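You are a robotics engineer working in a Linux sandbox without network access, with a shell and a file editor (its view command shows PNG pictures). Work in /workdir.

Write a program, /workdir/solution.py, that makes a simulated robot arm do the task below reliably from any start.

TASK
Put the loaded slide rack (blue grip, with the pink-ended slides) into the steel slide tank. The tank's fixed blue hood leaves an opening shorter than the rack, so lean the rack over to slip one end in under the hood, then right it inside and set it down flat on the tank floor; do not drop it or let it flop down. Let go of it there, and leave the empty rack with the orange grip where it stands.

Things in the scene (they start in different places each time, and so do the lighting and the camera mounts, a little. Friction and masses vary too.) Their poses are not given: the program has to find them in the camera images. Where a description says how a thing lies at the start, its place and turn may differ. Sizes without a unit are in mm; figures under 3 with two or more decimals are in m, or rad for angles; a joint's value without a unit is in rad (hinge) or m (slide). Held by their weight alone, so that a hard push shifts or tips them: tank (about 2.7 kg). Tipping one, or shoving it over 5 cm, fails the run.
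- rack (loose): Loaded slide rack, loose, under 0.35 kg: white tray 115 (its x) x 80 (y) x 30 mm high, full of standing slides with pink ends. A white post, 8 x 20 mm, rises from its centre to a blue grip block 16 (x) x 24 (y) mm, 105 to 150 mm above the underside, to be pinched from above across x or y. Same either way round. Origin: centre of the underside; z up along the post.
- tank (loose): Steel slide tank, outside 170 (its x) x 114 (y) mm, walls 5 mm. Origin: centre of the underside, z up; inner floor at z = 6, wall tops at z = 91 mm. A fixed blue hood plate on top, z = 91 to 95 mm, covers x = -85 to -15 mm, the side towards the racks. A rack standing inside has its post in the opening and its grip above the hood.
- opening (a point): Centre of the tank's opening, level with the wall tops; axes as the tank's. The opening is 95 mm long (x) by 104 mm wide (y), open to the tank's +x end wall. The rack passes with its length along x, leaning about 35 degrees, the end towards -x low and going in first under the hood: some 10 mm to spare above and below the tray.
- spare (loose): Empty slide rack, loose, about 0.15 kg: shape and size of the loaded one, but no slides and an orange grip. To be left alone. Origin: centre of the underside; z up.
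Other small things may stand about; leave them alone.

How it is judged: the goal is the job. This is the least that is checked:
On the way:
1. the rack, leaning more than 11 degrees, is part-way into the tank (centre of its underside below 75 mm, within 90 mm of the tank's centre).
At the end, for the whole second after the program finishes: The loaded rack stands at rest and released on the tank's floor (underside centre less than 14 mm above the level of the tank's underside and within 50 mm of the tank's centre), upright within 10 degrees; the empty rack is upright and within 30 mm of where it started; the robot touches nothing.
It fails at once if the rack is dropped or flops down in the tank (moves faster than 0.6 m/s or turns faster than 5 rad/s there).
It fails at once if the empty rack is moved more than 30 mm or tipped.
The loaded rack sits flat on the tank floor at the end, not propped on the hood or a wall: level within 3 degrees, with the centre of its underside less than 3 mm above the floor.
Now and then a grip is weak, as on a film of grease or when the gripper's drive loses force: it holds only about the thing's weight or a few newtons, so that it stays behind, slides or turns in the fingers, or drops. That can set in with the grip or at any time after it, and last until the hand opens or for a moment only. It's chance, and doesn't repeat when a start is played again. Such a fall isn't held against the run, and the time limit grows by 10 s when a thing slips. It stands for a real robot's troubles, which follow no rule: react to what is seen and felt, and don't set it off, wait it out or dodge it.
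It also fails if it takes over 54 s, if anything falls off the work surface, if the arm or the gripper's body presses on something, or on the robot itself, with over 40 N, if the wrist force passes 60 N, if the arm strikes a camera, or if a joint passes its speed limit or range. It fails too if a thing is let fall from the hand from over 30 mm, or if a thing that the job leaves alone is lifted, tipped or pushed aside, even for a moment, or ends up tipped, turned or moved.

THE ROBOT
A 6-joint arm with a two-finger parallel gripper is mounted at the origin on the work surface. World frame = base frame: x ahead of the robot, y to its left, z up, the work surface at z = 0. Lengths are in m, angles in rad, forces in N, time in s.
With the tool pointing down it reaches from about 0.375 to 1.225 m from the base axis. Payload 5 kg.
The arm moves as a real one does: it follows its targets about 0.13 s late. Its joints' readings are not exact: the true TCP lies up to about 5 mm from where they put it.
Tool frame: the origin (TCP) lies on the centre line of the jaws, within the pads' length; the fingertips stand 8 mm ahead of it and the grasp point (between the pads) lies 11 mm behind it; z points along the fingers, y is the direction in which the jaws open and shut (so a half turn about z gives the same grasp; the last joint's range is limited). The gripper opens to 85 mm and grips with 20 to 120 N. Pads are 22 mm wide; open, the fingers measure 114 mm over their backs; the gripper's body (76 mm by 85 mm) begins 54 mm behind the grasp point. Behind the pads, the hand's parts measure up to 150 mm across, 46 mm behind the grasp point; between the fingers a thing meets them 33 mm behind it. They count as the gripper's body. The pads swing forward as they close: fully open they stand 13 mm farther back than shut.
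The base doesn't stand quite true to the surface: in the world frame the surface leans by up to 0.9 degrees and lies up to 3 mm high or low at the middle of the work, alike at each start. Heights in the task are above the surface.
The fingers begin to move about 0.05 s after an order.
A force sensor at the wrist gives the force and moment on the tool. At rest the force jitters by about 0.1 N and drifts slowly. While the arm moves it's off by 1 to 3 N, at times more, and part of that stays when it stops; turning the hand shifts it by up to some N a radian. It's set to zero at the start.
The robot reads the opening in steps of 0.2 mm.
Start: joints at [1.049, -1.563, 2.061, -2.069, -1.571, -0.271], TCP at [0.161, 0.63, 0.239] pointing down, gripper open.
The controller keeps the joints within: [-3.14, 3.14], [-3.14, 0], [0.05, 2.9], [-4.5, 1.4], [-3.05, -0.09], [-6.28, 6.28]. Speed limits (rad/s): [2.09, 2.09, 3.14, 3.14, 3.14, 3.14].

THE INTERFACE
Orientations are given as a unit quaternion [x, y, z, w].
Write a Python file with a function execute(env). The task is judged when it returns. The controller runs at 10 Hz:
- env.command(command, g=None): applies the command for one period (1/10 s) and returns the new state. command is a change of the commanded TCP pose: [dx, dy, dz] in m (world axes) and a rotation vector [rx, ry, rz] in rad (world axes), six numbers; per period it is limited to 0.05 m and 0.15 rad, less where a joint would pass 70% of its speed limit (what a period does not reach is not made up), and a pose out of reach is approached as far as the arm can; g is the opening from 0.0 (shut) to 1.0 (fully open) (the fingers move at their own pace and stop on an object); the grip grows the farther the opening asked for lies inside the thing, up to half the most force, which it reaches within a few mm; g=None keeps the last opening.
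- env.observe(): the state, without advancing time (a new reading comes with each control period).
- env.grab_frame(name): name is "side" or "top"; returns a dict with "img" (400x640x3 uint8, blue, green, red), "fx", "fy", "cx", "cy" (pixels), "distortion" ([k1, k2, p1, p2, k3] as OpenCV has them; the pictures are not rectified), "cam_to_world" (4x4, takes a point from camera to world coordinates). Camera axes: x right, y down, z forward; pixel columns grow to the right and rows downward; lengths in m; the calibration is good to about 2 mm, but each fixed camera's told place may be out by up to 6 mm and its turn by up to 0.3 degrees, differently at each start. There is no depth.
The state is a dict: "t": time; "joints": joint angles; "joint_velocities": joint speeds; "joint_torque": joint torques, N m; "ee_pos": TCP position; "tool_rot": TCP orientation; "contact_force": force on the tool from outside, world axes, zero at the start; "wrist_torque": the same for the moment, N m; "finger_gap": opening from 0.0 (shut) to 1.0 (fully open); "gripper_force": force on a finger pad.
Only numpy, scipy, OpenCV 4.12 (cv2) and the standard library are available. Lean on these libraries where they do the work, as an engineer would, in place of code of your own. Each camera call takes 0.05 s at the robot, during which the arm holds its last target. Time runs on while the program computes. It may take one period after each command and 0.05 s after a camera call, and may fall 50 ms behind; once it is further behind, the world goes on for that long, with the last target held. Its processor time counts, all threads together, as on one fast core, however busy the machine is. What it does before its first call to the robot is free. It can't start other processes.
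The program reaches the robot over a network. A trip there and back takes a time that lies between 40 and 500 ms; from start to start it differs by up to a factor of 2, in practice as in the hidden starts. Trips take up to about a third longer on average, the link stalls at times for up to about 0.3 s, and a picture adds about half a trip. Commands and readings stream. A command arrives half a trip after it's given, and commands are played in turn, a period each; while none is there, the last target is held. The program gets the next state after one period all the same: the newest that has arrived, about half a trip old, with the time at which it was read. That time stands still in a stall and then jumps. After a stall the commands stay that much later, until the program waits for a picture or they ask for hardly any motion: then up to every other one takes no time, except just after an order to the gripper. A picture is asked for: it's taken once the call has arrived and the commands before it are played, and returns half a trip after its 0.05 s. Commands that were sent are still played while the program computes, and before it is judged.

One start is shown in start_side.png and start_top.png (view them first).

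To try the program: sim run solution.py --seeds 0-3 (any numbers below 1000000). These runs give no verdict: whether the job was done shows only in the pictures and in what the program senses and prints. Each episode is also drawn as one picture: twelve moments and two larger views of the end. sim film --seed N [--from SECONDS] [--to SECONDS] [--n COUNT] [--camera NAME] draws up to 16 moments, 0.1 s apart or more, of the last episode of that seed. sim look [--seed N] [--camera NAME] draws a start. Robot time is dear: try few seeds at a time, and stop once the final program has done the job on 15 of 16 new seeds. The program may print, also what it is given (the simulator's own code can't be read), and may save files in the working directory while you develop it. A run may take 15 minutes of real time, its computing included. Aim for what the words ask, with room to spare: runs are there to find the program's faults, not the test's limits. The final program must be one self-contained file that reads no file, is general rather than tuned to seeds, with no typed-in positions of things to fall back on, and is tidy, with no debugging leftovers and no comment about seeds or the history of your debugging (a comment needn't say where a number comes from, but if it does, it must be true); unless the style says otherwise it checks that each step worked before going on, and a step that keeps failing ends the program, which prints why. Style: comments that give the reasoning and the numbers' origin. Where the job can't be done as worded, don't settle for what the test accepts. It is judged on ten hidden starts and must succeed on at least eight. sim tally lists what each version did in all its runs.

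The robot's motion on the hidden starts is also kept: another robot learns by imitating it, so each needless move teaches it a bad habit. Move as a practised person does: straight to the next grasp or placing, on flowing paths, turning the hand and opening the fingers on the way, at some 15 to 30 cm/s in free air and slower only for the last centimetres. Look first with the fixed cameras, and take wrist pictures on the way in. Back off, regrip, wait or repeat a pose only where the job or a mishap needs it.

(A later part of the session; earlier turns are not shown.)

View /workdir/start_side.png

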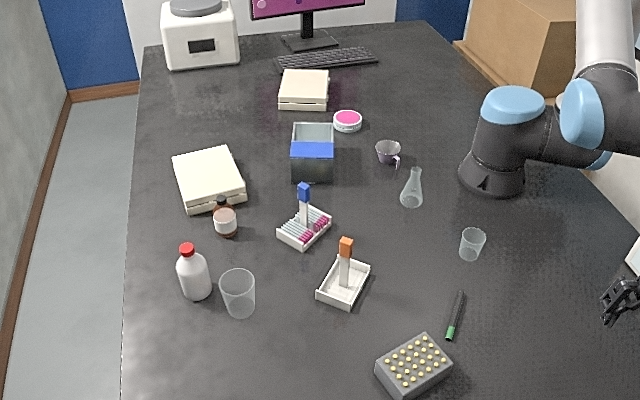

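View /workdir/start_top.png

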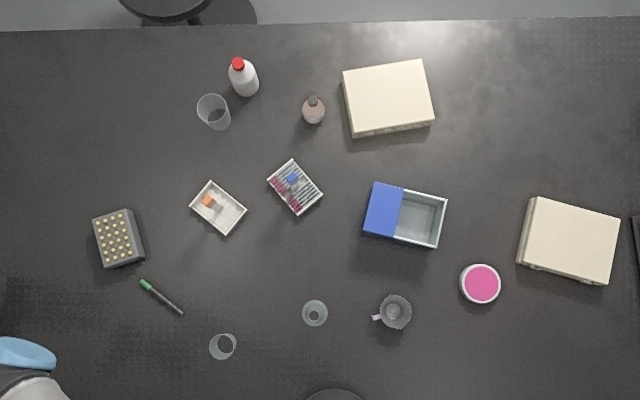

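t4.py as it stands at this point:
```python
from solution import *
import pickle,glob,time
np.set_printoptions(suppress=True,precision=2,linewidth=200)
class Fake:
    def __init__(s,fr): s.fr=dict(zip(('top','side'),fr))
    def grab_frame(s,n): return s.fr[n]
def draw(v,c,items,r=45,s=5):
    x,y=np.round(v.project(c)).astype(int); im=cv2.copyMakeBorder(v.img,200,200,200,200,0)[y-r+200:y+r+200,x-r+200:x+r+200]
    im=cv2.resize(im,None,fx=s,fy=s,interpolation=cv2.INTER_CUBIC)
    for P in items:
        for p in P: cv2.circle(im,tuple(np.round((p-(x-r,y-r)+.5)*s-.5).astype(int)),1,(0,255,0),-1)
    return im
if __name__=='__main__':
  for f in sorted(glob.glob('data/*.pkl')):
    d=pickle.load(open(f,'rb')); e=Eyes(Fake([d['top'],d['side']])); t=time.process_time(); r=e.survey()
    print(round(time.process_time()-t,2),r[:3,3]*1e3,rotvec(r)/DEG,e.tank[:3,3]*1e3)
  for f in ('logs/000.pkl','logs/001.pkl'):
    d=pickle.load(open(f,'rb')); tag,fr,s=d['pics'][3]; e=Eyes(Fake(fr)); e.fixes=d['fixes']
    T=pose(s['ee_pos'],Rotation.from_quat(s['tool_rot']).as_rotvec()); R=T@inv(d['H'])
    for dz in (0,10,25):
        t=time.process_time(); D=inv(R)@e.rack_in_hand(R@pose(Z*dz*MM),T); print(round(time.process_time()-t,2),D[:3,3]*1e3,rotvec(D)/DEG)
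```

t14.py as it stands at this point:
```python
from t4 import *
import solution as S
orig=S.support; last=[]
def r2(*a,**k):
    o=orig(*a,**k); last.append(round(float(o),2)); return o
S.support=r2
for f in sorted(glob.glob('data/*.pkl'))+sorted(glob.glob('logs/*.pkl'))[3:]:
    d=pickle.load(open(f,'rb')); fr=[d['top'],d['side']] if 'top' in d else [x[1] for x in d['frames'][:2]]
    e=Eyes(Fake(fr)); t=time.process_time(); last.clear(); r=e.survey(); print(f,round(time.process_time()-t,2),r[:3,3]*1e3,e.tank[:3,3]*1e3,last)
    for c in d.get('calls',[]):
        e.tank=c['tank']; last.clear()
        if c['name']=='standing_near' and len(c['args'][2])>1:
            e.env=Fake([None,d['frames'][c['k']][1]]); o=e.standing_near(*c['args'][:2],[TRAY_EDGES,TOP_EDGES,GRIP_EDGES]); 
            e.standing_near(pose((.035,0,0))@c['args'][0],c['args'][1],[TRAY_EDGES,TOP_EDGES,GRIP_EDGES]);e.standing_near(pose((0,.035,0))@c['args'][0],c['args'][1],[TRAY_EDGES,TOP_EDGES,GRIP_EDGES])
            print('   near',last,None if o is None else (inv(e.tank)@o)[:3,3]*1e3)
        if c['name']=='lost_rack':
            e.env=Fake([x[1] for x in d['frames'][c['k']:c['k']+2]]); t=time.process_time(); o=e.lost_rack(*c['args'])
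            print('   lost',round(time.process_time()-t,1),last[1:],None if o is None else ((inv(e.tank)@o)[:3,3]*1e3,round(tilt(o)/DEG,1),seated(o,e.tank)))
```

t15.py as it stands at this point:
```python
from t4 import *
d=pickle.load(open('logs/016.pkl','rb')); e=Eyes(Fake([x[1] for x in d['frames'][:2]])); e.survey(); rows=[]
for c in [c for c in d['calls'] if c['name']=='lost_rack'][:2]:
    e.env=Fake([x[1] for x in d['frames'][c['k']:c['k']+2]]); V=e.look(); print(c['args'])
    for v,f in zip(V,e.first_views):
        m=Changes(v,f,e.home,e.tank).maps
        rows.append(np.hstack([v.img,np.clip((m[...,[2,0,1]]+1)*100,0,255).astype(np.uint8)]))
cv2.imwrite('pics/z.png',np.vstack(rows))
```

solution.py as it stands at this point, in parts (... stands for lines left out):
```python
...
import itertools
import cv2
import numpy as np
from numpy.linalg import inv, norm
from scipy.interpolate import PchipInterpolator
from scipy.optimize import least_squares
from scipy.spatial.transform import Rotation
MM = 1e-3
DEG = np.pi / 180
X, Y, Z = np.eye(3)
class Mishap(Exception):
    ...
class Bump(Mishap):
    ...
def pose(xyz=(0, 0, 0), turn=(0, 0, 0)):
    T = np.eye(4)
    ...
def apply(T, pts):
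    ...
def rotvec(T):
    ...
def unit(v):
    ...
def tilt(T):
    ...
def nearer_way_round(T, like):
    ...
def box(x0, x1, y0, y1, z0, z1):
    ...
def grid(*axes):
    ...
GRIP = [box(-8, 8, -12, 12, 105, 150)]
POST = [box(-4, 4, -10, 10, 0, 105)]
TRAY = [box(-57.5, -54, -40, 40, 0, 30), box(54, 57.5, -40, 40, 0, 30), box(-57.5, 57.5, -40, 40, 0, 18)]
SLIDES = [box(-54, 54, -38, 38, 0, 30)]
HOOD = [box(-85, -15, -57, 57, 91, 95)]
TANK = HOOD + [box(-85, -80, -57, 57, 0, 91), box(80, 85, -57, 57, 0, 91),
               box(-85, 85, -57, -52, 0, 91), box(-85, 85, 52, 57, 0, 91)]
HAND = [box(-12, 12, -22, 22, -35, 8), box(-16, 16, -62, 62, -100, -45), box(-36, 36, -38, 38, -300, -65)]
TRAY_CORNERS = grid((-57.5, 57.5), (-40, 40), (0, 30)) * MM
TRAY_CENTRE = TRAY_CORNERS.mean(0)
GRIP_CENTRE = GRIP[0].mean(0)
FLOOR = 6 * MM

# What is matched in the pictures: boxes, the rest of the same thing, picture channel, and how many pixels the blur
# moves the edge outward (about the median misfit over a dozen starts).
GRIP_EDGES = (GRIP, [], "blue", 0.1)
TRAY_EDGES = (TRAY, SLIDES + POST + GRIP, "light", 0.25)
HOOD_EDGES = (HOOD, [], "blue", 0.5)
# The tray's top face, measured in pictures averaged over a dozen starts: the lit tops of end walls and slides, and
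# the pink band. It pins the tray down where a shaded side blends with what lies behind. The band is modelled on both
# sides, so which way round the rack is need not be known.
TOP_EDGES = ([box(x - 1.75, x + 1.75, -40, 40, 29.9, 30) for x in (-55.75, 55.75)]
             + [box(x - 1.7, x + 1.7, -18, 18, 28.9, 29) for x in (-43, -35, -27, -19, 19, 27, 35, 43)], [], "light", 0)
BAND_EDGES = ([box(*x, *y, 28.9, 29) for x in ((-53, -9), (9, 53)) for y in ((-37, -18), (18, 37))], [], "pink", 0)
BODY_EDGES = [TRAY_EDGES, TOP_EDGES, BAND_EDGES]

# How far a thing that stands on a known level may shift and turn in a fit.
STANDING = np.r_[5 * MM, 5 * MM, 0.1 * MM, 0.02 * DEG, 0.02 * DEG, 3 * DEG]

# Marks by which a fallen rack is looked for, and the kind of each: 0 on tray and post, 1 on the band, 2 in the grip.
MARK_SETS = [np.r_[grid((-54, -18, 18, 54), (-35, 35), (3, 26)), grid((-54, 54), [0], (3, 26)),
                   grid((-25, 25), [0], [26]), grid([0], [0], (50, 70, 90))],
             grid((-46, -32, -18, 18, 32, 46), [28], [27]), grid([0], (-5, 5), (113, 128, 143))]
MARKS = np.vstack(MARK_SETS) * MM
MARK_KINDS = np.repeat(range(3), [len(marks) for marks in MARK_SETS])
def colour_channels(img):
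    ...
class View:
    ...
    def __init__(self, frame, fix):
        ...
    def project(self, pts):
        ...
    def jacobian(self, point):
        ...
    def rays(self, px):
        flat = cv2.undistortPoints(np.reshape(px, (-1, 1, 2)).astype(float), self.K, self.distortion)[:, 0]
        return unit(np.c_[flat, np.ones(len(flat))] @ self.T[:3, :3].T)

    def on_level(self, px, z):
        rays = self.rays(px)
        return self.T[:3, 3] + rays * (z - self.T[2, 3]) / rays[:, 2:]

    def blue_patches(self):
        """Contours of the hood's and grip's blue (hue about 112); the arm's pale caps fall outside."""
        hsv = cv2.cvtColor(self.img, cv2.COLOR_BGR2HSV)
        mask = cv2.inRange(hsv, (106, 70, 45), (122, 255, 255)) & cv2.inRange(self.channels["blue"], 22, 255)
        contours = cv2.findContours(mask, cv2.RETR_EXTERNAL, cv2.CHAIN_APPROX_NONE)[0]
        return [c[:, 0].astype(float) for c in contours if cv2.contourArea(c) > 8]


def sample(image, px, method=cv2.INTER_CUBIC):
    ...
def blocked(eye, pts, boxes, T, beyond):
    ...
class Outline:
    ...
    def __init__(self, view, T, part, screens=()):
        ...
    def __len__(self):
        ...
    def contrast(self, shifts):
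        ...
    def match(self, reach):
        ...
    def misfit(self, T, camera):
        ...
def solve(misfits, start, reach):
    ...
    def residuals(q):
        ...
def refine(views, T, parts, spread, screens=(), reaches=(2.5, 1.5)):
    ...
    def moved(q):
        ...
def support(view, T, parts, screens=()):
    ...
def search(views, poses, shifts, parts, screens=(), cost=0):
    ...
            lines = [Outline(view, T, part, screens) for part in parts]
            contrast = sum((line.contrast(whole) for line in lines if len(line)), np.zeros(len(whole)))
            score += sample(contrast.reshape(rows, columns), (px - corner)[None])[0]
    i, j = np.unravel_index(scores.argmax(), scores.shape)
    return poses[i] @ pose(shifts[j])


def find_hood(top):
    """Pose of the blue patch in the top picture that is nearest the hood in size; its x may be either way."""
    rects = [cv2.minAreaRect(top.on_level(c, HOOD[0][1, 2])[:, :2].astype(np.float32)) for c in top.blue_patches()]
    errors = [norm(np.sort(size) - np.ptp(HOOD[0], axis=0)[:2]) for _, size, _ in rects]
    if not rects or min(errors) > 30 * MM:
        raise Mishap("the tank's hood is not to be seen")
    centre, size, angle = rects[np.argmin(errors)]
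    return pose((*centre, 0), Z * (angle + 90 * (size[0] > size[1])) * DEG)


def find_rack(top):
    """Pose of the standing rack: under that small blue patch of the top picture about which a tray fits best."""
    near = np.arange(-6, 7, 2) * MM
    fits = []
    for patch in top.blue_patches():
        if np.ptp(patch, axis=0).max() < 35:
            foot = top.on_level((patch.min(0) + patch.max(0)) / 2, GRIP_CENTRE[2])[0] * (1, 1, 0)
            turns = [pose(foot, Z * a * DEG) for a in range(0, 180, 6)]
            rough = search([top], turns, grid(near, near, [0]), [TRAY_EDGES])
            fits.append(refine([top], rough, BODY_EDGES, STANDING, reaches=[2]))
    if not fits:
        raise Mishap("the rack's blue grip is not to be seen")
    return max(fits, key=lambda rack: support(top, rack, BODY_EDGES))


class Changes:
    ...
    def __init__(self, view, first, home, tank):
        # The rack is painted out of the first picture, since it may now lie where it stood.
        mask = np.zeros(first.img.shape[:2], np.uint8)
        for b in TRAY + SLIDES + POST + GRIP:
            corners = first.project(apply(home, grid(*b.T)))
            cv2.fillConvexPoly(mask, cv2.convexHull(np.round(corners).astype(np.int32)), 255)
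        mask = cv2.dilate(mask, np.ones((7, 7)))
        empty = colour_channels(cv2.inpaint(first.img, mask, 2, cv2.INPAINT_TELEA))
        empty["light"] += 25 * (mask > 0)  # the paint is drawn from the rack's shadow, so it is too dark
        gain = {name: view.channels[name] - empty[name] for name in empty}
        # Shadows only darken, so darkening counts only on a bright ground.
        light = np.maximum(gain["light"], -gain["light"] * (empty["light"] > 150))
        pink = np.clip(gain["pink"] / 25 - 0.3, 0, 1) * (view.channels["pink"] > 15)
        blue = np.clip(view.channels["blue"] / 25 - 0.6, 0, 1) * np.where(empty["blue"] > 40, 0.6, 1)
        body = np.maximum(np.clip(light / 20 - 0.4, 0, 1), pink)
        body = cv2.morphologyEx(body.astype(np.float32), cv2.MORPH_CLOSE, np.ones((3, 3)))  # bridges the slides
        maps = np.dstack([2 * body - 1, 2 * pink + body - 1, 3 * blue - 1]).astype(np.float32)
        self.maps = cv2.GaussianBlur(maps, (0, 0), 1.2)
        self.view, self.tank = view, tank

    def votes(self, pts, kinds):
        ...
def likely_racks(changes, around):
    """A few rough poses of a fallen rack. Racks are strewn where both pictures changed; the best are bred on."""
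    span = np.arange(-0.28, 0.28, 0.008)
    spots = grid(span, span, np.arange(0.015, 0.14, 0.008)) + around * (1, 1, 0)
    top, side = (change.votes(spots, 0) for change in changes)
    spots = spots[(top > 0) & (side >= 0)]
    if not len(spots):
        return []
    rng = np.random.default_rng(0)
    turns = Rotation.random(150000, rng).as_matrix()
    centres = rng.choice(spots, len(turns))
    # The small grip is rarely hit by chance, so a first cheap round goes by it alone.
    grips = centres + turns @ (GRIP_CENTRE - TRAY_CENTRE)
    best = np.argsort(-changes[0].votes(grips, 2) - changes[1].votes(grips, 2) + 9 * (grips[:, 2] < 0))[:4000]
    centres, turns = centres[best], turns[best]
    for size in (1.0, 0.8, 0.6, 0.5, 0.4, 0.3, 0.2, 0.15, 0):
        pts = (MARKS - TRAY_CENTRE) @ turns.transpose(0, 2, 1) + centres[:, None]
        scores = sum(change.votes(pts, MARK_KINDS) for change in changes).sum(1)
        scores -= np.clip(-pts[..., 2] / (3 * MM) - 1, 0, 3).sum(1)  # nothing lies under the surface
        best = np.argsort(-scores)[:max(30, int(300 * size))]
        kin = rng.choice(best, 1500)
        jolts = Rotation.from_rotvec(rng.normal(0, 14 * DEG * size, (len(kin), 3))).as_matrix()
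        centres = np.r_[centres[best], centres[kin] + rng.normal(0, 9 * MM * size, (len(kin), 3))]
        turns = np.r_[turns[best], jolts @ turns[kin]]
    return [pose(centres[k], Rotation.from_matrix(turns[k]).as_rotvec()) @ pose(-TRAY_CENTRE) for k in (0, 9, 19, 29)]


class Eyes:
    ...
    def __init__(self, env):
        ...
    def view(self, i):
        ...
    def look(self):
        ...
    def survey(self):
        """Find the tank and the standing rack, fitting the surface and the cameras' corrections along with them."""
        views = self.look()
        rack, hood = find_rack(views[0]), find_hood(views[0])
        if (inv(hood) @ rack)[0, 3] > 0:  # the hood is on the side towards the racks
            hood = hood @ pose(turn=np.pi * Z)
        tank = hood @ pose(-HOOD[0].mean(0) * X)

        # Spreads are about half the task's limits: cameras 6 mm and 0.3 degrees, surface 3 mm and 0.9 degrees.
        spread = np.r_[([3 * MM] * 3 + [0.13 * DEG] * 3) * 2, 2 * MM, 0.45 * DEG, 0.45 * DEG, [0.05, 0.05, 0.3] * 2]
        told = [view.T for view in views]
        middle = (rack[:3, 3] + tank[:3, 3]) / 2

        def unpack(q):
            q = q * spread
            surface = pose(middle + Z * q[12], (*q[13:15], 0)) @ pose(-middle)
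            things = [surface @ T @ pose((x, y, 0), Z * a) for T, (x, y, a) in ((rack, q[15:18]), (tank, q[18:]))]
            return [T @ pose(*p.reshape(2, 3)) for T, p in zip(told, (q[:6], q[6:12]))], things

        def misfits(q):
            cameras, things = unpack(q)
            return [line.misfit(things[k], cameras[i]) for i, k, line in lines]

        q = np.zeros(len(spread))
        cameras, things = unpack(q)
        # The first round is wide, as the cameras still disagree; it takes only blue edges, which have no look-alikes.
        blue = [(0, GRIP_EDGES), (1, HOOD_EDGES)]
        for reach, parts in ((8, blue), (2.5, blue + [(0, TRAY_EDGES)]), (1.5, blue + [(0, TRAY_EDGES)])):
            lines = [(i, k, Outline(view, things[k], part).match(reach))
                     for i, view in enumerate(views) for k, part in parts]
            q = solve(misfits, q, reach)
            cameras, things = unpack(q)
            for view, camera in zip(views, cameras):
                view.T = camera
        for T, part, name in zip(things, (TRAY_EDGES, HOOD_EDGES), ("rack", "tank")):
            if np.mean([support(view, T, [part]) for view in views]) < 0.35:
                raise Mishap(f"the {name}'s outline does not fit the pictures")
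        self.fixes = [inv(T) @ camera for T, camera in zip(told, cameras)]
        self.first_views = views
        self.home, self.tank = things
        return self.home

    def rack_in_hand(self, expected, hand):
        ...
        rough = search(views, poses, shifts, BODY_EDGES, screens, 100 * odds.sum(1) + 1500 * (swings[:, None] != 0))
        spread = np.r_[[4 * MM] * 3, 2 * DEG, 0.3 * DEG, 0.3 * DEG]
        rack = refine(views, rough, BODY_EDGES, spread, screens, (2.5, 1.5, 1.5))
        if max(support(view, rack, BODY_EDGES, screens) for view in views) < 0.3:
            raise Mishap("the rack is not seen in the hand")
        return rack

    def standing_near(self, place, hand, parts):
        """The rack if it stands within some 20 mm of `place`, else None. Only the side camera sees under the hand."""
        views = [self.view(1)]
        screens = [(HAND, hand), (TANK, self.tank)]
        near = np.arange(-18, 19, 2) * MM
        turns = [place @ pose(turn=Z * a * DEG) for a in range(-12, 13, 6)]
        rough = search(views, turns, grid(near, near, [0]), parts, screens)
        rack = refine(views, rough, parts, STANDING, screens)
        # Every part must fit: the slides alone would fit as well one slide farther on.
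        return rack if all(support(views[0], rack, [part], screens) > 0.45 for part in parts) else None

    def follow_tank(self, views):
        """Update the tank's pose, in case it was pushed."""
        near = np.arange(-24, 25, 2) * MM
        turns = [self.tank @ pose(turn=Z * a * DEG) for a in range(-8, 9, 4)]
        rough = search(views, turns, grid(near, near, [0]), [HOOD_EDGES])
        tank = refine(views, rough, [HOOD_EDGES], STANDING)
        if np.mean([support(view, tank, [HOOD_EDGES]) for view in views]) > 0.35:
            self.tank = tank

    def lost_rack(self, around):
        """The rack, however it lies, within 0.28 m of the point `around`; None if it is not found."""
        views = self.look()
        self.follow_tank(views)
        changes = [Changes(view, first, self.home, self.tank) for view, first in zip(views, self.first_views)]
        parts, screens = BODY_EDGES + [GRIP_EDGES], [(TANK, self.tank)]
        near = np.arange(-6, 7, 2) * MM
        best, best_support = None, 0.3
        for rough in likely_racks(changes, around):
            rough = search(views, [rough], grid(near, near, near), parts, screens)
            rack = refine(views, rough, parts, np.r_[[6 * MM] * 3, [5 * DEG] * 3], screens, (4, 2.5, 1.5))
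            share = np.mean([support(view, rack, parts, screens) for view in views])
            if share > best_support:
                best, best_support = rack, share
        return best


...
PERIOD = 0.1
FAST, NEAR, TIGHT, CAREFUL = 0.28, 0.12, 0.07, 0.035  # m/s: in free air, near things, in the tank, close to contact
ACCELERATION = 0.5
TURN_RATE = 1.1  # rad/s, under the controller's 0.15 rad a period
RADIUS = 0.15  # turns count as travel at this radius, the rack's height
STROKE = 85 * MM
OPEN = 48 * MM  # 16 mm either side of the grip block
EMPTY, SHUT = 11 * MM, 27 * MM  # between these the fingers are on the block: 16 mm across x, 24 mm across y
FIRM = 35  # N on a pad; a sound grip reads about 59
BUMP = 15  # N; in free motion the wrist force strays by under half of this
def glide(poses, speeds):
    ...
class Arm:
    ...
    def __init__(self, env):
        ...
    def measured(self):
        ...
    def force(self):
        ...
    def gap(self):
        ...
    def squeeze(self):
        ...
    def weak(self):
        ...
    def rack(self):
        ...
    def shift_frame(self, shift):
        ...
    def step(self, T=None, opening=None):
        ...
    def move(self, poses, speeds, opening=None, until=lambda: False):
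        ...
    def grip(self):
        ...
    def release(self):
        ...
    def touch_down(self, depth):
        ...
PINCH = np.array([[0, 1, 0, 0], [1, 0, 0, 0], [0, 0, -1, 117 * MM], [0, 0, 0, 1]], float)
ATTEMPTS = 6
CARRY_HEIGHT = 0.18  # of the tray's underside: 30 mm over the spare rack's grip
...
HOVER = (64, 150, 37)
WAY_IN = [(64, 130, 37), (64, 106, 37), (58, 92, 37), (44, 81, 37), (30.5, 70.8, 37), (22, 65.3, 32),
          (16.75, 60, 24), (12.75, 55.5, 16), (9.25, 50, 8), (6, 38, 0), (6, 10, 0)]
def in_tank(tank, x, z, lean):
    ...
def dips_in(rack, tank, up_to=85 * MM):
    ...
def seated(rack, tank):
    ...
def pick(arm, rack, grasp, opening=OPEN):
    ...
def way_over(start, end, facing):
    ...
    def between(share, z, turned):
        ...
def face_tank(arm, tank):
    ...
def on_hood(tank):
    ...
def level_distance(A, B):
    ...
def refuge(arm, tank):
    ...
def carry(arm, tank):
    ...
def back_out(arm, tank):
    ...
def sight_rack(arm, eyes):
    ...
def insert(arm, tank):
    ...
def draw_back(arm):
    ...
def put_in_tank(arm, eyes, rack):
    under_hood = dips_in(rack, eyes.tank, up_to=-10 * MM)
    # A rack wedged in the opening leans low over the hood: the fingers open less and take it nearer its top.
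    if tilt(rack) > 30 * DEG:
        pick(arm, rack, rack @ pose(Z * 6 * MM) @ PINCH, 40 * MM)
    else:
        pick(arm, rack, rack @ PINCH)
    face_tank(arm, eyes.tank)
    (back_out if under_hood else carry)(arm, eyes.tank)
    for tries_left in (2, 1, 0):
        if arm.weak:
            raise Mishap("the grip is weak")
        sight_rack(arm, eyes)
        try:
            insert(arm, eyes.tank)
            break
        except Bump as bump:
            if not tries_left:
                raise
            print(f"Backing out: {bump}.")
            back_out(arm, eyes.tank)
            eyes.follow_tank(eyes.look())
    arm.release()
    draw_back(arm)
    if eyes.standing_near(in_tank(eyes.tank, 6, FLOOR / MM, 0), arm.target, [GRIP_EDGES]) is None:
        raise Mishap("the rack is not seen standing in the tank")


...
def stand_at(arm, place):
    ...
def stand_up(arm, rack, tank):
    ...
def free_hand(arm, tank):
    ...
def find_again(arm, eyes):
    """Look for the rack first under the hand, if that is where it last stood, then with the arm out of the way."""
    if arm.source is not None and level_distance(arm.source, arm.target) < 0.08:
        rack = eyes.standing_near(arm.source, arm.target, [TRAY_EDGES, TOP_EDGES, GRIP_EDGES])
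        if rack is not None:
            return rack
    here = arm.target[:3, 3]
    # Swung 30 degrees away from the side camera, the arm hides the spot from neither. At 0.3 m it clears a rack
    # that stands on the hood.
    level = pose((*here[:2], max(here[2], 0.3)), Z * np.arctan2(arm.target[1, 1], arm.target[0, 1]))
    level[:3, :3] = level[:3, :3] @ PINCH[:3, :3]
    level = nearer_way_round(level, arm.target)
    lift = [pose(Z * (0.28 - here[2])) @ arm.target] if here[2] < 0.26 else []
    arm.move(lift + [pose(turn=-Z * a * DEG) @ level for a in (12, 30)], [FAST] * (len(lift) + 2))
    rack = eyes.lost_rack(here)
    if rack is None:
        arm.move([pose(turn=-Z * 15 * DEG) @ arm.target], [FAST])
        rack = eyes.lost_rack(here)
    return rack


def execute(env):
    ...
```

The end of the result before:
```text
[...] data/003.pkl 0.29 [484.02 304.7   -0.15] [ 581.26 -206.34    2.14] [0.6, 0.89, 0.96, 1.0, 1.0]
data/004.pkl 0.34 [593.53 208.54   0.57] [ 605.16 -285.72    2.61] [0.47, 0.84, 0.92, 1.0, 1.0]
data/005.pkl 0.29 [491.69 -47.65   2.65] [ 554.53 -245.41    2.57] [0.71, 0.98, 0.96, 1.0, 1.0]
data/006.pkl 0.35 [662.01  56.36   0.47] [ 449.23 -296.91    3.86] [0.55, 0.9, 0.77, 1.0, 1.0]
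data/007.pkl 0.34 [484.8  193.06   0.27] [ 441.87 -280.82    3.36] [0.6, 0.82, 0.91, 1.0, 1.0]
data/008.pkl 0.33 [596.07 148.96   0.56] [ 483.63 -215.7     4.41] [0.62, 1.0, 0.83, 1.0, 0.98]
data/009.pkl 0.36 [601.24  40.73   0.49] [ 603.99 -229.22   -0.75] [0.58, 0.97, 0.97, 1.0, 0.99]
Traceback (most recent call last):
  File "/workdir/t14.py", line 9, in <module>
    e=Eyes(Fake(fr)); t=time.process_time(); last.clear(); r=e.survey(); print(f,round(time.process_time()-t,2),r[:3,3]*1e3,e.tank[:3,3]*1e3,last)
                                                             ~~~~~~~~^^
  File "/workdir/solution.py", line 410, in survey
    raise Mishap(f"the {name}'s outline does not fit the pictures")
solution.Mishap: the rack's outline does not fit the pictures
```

```bash
cd /workdir; cat > t16.py <<'E'
from t4 import *
rows=[]
for k in (2,10):
    d=pickle.load(open(f'data/{k:03d}.pkl','rb')); top=View(d['top'],np.eye(4))
    p=[p for p in top.blue_patches() if np.ptp(p,axis=0).max()<35][0]
    foot = top.on_level((p.min(0) + p.max(0)) / 2, GRIP_CENTRE[2])[0] * (1, 1, 0); near=np.arange(-6,7,2)*MM
    turns = [pose(foot, Z * a * DEG) for a in range(0, 180, 6)]
    a=search([top], turns, grid(near, near, [0]), [TRAY_EDGES]); b=search([top], turns, grid(near, near, [0]), BODY_EDGES); c=find_rack(top)
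    print([(rotvec(T)[2]/DEG,(T[:3,3]-foot)*1e3) for T in (a,b,c)])
    rows.append(np.hstack([draw(top,foot,[Outline(top,T,TRAY_EDGES).px,p],r=40,s=6) for T in (a,b,c)]))
cv2.imwrite('pics/z.png',np.vstack(rows))
E
python3 t16.py
```

View /workdir/pics/z.png

```text
[(np.float64(0.0), array([-2., -2.,  0.])), (np.float64(0.0), array([-4., -4.,  0.])), (np.float64(-1.7752267905621029), array([-2.69, -2.46,  0.01]))]
[(np.float64(96.0), array([-3.56, -4.4 ,  0.  ])), (np.float64(96.0), array([-3.56, -4.4 ,  0.  ])), (np.float64(95.93166028228919), array([-3.79, -4.48,  0.  ]))]
```

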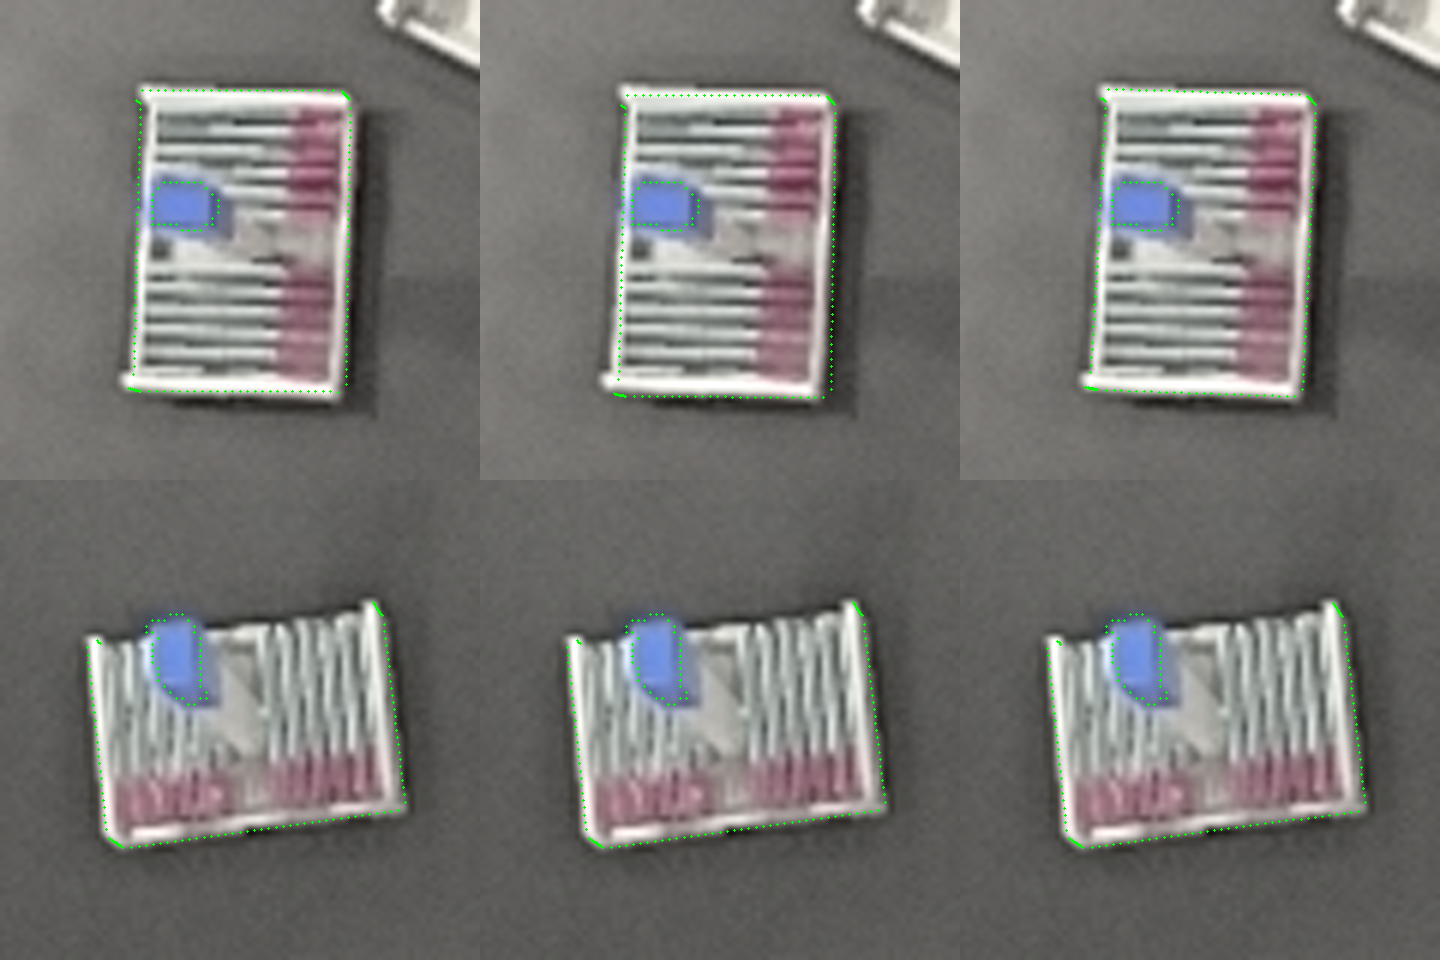

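```bash
cd /workdir; python3 - <<'E'
s=open('solution.py').read()
def between(a,b,new):
    global s
    i=s.index(a); j=s.index(b,i); s=s[:i]+new+s[j:]
between("        # The first round is wide","            q = solve(misfits",'''        # The first round is wide, as the cameras still disagree. It takes the blue edges, which have no look-alikes,
        # and the tray in the top picture, where it has been placed already.
        for first, reach in ((True, 8), (False, 2.5), (False, 1.5)):
            lines = [(i, k, Outline(view, things[k], part).match(reach))
                     for i, view in enumerate(views) for k, part in ((0, GRIP_EDGES), (1, HOOD_EDGES))]
            lines += [(i, 0, Outline(view, things[0], TRAY_EDGES).match(min(reach, 2.5)))
                      for i, view in enumerate(views[:1] if first else views)]
''')
s=s.replace("[0.05, 0.05, 0.3] * 2]","[0.05, 0.05, 0.05] * 2]")
open('solution.py','w').write(s)
E
cp solution.py program.py; awk 'length>120' solution.py;OMP_NUM_THREADS=1 python3 t14.py | grep -v 'logs/00'
```

```text
data/000.pkl 0.3 [498.27 186.32   2.51] [ 522.82 -109.8     2.31] [0.48, 0.97, 1.0, 1.0, 1.0]
data/001.pkl 0.31 [443.58 198.19   0.68] [ 481.44 -163.68    2.69] [0.52, 0.91, 0.66, 1.0, 0.97]
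data/002.pkl 0.3 [458.04 213.52   1.98] [ 516.67 -130.46    2.51] [0.56, 0.96, 0.99, 1.0, 0.9]
data/003.pkl 0.28 [484.09 304.81  -0.02] [ 581.24 -206.11    2.09] [0.6, 0.87, 0.95, 1.0, 1.0]
data/004.pkl 0.28 [593.5  208.59   0.69] [ 605.   -285.78    2.54] [0.47, 0.82, 0.93, 1.0, 1.0]
data/005.pkl 0.27 [491.68 -47.75   2.73] [ 554.51 -245.66    2.49] [0.71, 0.99, 0.95, 1.0, 1.0]
data/006.pkl 0.28 [662.47  57.48   0.96] [ 449.58 -295.47    4.32] [0.55, 0.99, 0.86, 1.0, 1.0]
data/007.pkl 0.29 [484.81 193.23   0.41] [ 441.84 -280.49    3.41] [0.6, 0.85, 0.91, 1.0, 1.0]
data/008.pkl 0.28 [596.14 148.71   0.37] [ 483.8  -215.71    4.66] [0.62, 1.0, 0.85, 1.0, 0.98]
data/009.pkl 0.28 [601.14  40.94   0.99] [ 603.9  -228.39   -0.46] [0.58, 0.97, 0.97, 0.99, 1.0]
data/010.pkl 0.27 [583.83 257.99  -0.22] [ 589.4  -276.08    1.36] [0.57, 0.91, 1.0, 1.0, 1.0]
data/011.pkl 0.29 [473.53 203.93   1.44] [ 508.91 -209.75    3.54] [0.47, 0.98, 0.82, 1.0, 0.96]
logs/010.pkl 0.34 [596.14 148.71   0.37] [ 483.8  -215.71    4.66] [0.62, 1.0, 0.85, 1.0, 0.98]
logs/011.pkl 0.31 [593.5  208.59   0.69] [ 605.   -285.78    2.54] [0.47, 0.82, 0.93, 1.0, 1.0]
   lost 2.4 [1.0, 0.53, 0.45, 0.53, 0.46, 0.53, 0.45, 0.55, 0.46] (array([-218.94,   52.85,   -1.76]), np.float64(1.3), np.False_)
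logs/012.pkl 0.34 [644.13 304.07   3.28] [600.01 -57.55   2.23] [0.51, 0.83, 1.0, 1.0, 1.0]
   near [1.0, 0.66, 0.96, 0.3, 0.5, 0.72, 0.22] [-365.09  -29.07    0.  ]
logs/013.pkl 0.36 [491.39 338.46   0.96] [ 486.77 -225.39    4.16] [0.69, 0.99, 0.97, 1.0, 0.92]
   lost 2.9 [0.82, 0.45, 0.43, 0.4, 0.36, 0.44, 0.39, 0.44, 0.37] (array([53.51, -2.94, 57.06]), np.float64(57.7), np.False_)
logs/014.pkl 0.49 [460.48 265.09   1.29] [ 514.22 -152.7     3.69] [0.6, 0.98, 0.58, 1.0, 0.99]
logs/015.pkl 0.43 [529.4  149.45   1.33] [ 577.32 -235.16    2.56] [0.52, 0.97, 0.87, 1.0, 0.96]
   lost 2.9 [0.84, 0.49, 0.54, 0.49, 0.54, 0.49, 0.55, 0.5, 0.54] (array([57.03,  0.56, 54.01]), np.float64(57.7), np.False_)
   near [0.79, 0.49, 0.89, 0.61, 0.38, 0.35] [-51.06   0.04  95.  ]
   lost 2.8 [0.51, 0.53, 0.55, 0.5, 0.54, 0.53, 0.52, 0.55, 0.53] (array([-47.2 ,   0.93,  92.52]), np.float64(0.5), np.False_)
logs/016.pkl 0.3 [626.75  79.78   2.12] [ 630.51 -292.      3.68] [0.67, 0.99, 0.99, 0.98, 0.93]
   lost 2.1 [0.94, 0.89, 0.77, 0.88, 0.8, 0.88, 0.79, 0.88, 0.78] (array([158.16, 139.36,  66.91]), np.float64(113.0), np.False_)
   lost 2.2 [0.93, 0.88, 0.79, 0.88, 0.78, 0.87, 0.79, 0.89, 0.79] (array([158.38, 139.09,  66.92]), np.float64(113.0), np.False_)
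   near [0.75, 0.53, 0.96, 0.73, 0.51, 0.95, 0.24] [-43.38  11.51  95.  ]
   lost 2.8 [0.29, 0.59, 0.66, 0.58, 0.65, 0.58, 0.66, 0.6, 0.63] (array([-41.01,  10.81,  94.78]), np.float64(1.2), np.False_)
logs/017.pkl 0.32 [482.85  48.03   3.55] [ 535.   -150.11    3.99] [0.68, 1.0, 0.96, 1.0, 0.98]
   lost 1.9 [0.98, 0.0, 0.06, 0.0, 0.04, 0.0, 0.07, 0.0, 0.06] None
```

```bash
cd /workdir; cat > t15.py <<'E'
from t4 import *
d=pickle.load(open('logs/017.pkl','rb')); e=Eyes(Fake([x[1] for x in d['frames'][:2]])); e.survey(); rows=[]
for c in [c for c in d['calls'] if c['name']=='lost_rack'][:2]:
    e.env=Fake([x[1] for x in d['frames'][c['k']:c['k']+2]]); V=e.look(); print(c['args'])
    C=[Changes(v,f,e.home,e.tank) for v,f in zip(V,e.first_views)]
    R=likely_racks(C,c['args'][0])
    for r in R+[c['out'],c['out']@pose(turn=Z*np.pi)]: print((inv(e.tank)@r)[:3,3]*1e3,tilt(r)/DEG,[ch.votes(apply(r,MARKS),MARK_KINDS).sum() for ch in C])
    for v,ch in zip(V,C):
        im=np.clip((ch.maps[...,[2,0,1]]+1)*100,0,255).astype(np.uint8).copy(); i2=v.img.copy()
        for p in v.project(apply(R[0],MARKS)): cv2.circle(i2,tuple(p.round().astype(int)),1,(0,0,255),-1)
        rows.append(np.hstack([i2,im]))
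cv2.imwrite('pics/z.png',np.vstack(rows))
E
python3 t15.py
```

View /workdir/pics/z.png

```text
(array([ 0.54, -0.13,  0.17]),)
[-292.42 -283.13   17.5 ] 37.119476093000436 [np.float32(26.859941), np.float32(18.905788)]
[-296.17 -281.62   19.7 ] 38.409119491760016 [np.float32(26.521456), np.float32(18.679106)]
[-292.18 -281.94   18.5 ] 38.45806575821681 [np.float32(26.058308), np.float32(18.993124)]
[-288.97 -285.     17.53] 36.615111509704214 [np.float32(26.567646), np.float32(18.68346)]
[  0.57 -11.42   6.23] 4.741777099916741 [np.float32(15.3424635), np.float32(12.9585085)]
[  0.57 -11.42   6.23] 4.741777099916741 [np.float32(12.52395), np.float32(12.9585085)]
```

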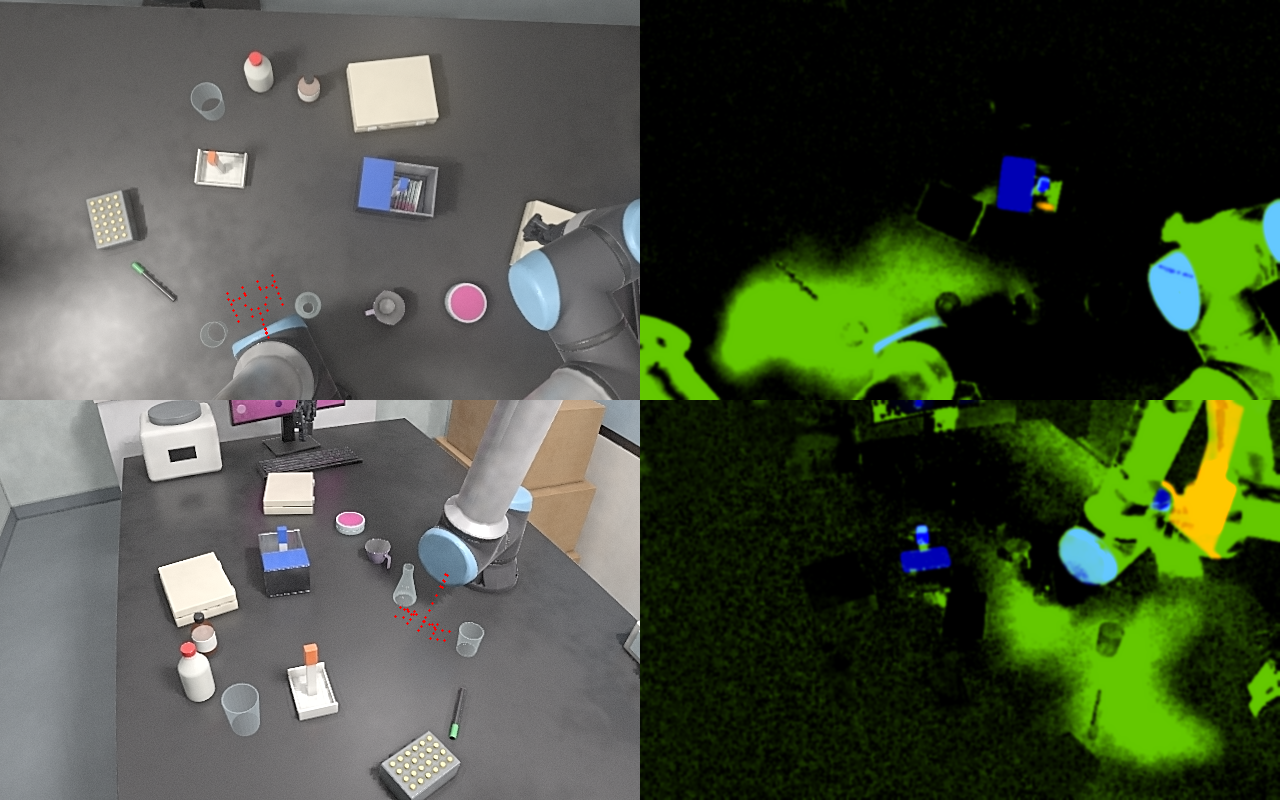

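```bash
cd /workdir; python3 - <<'E'
s=open('solution.py').read()
def rep(a,b):
    global s
    assert s.count(a)==1,(s.count(a),a)
    s=s.replace(a,b)
def between(a,b,new):
    global s
    i=s.index(a); j=s.index(b,i); s=s[:i]+new+s[j:]
between("        # Shadows only darken","        body = np.maximum",'''        # The arm's shadow has moved: changes broader than the rack are taken out, and darkening counts only on a
        # bright ground.
        light = gain["light"] - (cv2.medianBlur(np.clip(gain["light"] + 128, 0, 255).astype(np.uint8), 101) - 128.0)
        light = np.maximum(light, -light * (empty["light"] > 150))
        pink = np.clip(gain["pink"] / 25 - 0.3, 0, 1) * (view.channels["pink"] > 15)
        blue = view.blue_mask() / 255 * np.where(empty["blue"] > 40, 0.6, 1)  # over the hood, blue says less
''')
between("    def blue_patches","        return [c[:, 0]",'''    def blue_mask(self):
        """The hood's and grip's blue, of hue about 112; the arm's pale caps fall outside."""
        hsv = cv2.cvtColor(self.img, cv2.COLOR_BGR2HSV)
        return cv2.inRange(hsv, (106, 70, 45), (122, 255, 255)) & cv2.inRange(self.channels["blue"], 22, 255)

    def blue_patches(self):
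        contours = cv2.findContours(self.blue_mask(), cv2.RETR_EXTERNAL, cv2.CHAIN_APPROX_NONE)[0]
''')
rep('''    spots = grid(span, span, np.arange(0.015, 0.14, 0.008)) + around * (1, 1, 0)
''','''    spots = grid(span, span, np.arange(0.015, 0.14, 0.008))
    spots = spots[norm(spots[:, :2], axis=1) < 0.28] + around * (1, 1, 0)
''')
between("    def standing_near","    def follow_tank",'''    def standing_near(self, place, hand, parts):
        """The rack if it stands near `place`, else None. Only the side camera sees under the hand."""
        return standing([self.view(1)], place, parts, [(HAND, hand), (TANK, self.tank)])

''')
rep("def find_hood(",'''def standing(views, place, parts, screens):
    """The pose of a rack standing upright within some 20 mm of `place`, or None."""
    near = np.arange(-18, 19, 2) * MM
    turns = [place @ pose(turn=Z * a * DEG) for a in range(-12, 13, 4)]
    rack = refine(views, search(views, turns, grid(near, near, [0]), parts, screens), parts, STANDING, screens)
    # Every part must fit: the slides alone would fit as well one slide farther on.
    return rack if all(max(support(view, rack, [part], screens) for view in views) > 0.45 for part in parts) else None


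def find_hood(''')
between("        changes = [Changes","        near = np.arange(-6",'''        parts, screens = BODY_EDGES + [GRIP_EDGES], [(TANK, self.tank)]
        # On the tank's floor too little of it shows for the general search, so that place is tried first.
        rack = standing(views, self.tank @ SEAT, STANDING_EDGES, screens)
        if rack is not None:
            return rack
        changes = [Changes(view, first, self.home, self.tank) for view, first in zip(views, self.first_views)]
''')
rep("BODY_EDGES = [TRAY_EDGES, TOP_EDGES, BAND_EDGES]\n","BODY_EDGES = [TRAY_EDGES, TOP_EDGES, BAND_EDGES]\nSTANDING_EDGES = [TRAY_EDGES, TOP_EDGES, GRIP_EDGES]\n")
rep("arm.target, [TRAY_EDGES, TOP_EDGES, GRIP_EDGES])","arm.target, STANDING_EDGES)")
rep("FLOOR = 6 * MM\n","FLOOR = 6 * MM\nSEAT = pose((6 * MM, 0, FLOOR))  # in the tank, midway between post at the hood's edge and tray at the end wall\n")
rep("in_tank(eyes.tank, 6, FLOOR / MM, 0)","eyes.tank @ SEAT")
open('solution.py','w').write(s)
E
cp solution.py program.py; awk 'length>120' solution.py;OMP_NUM_THREADS=1 python3 t14.py | grep -E '^  '
```

```text
   lost 2.4 [1.0, 0.48, 0.0, 0.19, 0.0, 0.53, 0.45, 0.53, 0.45, 0.55, 0.46, 0.55, 0.46] (array([-219.04,   52.88,   -1.67]), np.float64(1.2), np.False_)
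   near [1.0, 0.66, 0.96, 0.3, 0.5, 0.72, 0.24] [-365.09  -29.07    0.  ]
   lost 2.9 [0.82, 0.65, 0.0, 0.69, 0.0, 0.0, 0.0, 0.45, 0.41, 0.44, 0.37, 0.45, 0.4, 0.44, 0.43] (array([51.91, -3.06, 56.98]), np.float64(55.5), np.False_)
   lost 3.1 [0.84, 0.53, 0.53, 0.53, 0.33, 0.0, 0.0, 0.49, 0.55, 0.5, 0.54, 0.48, 0.54, 0.51, 0.56] (array([56.95,  0.66, 54.04]), np.float64(57.6), np.False_)
   near [0.79, 0.49, 0.89, 0.55, 0.37, 0.35] [-51.06   0.04  95.  ]
   lost 3.1 [0.51, 0.78, 0.16, 0.33, 0.19, 0.54, 0.54, 0.54, 0.54, 0.54, 0.54, 0.53, 0.54] (array([-47.16,   0.97,  92.74]), np.float64(0.6), np.False_)
   lost 2.4 [0.94, 0.69, 1.0, 0.32, 1.0, 0.0, 0.0, 0.89, 0.79, 0.88, 0.8, 0.88, 0.79, 0.87, 0.79] (array([158.23, 139.36,  66.85]), np.float64(113.0), np.False_)
   lost 2.4 [0.93, 0.54, 1.0, 0.32, 0.94, 0.0, 0.0, 0.88, 0.79, 0.89, 0.79, 0.88, 0.77, 0.87, 0.78] (array([158.41, 139.09,  66.91]), np.float64(113.0), np.False_)
   near [0.75, 0.53, 0.95, 0.74, 0.51, 0.95, 0.2] [-43.39  11.64  95.  ]
   lost 3.3 [0.29, 0.22, 0.35, 0.58, 0.65, 0.58, 0.66, 0.58, 0.65, 0.59, 0.65] (array([-40.88,  10.82,  94.77]), np.float64(1.3), np.False_)
   lost 0.3 [0.98, 1.0, 0.0, 0.66, 0.0, 0.93, 0.91] (array([ 1.38, -1.77,  6.  ]), np.float64(0.7), np.True_)
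```

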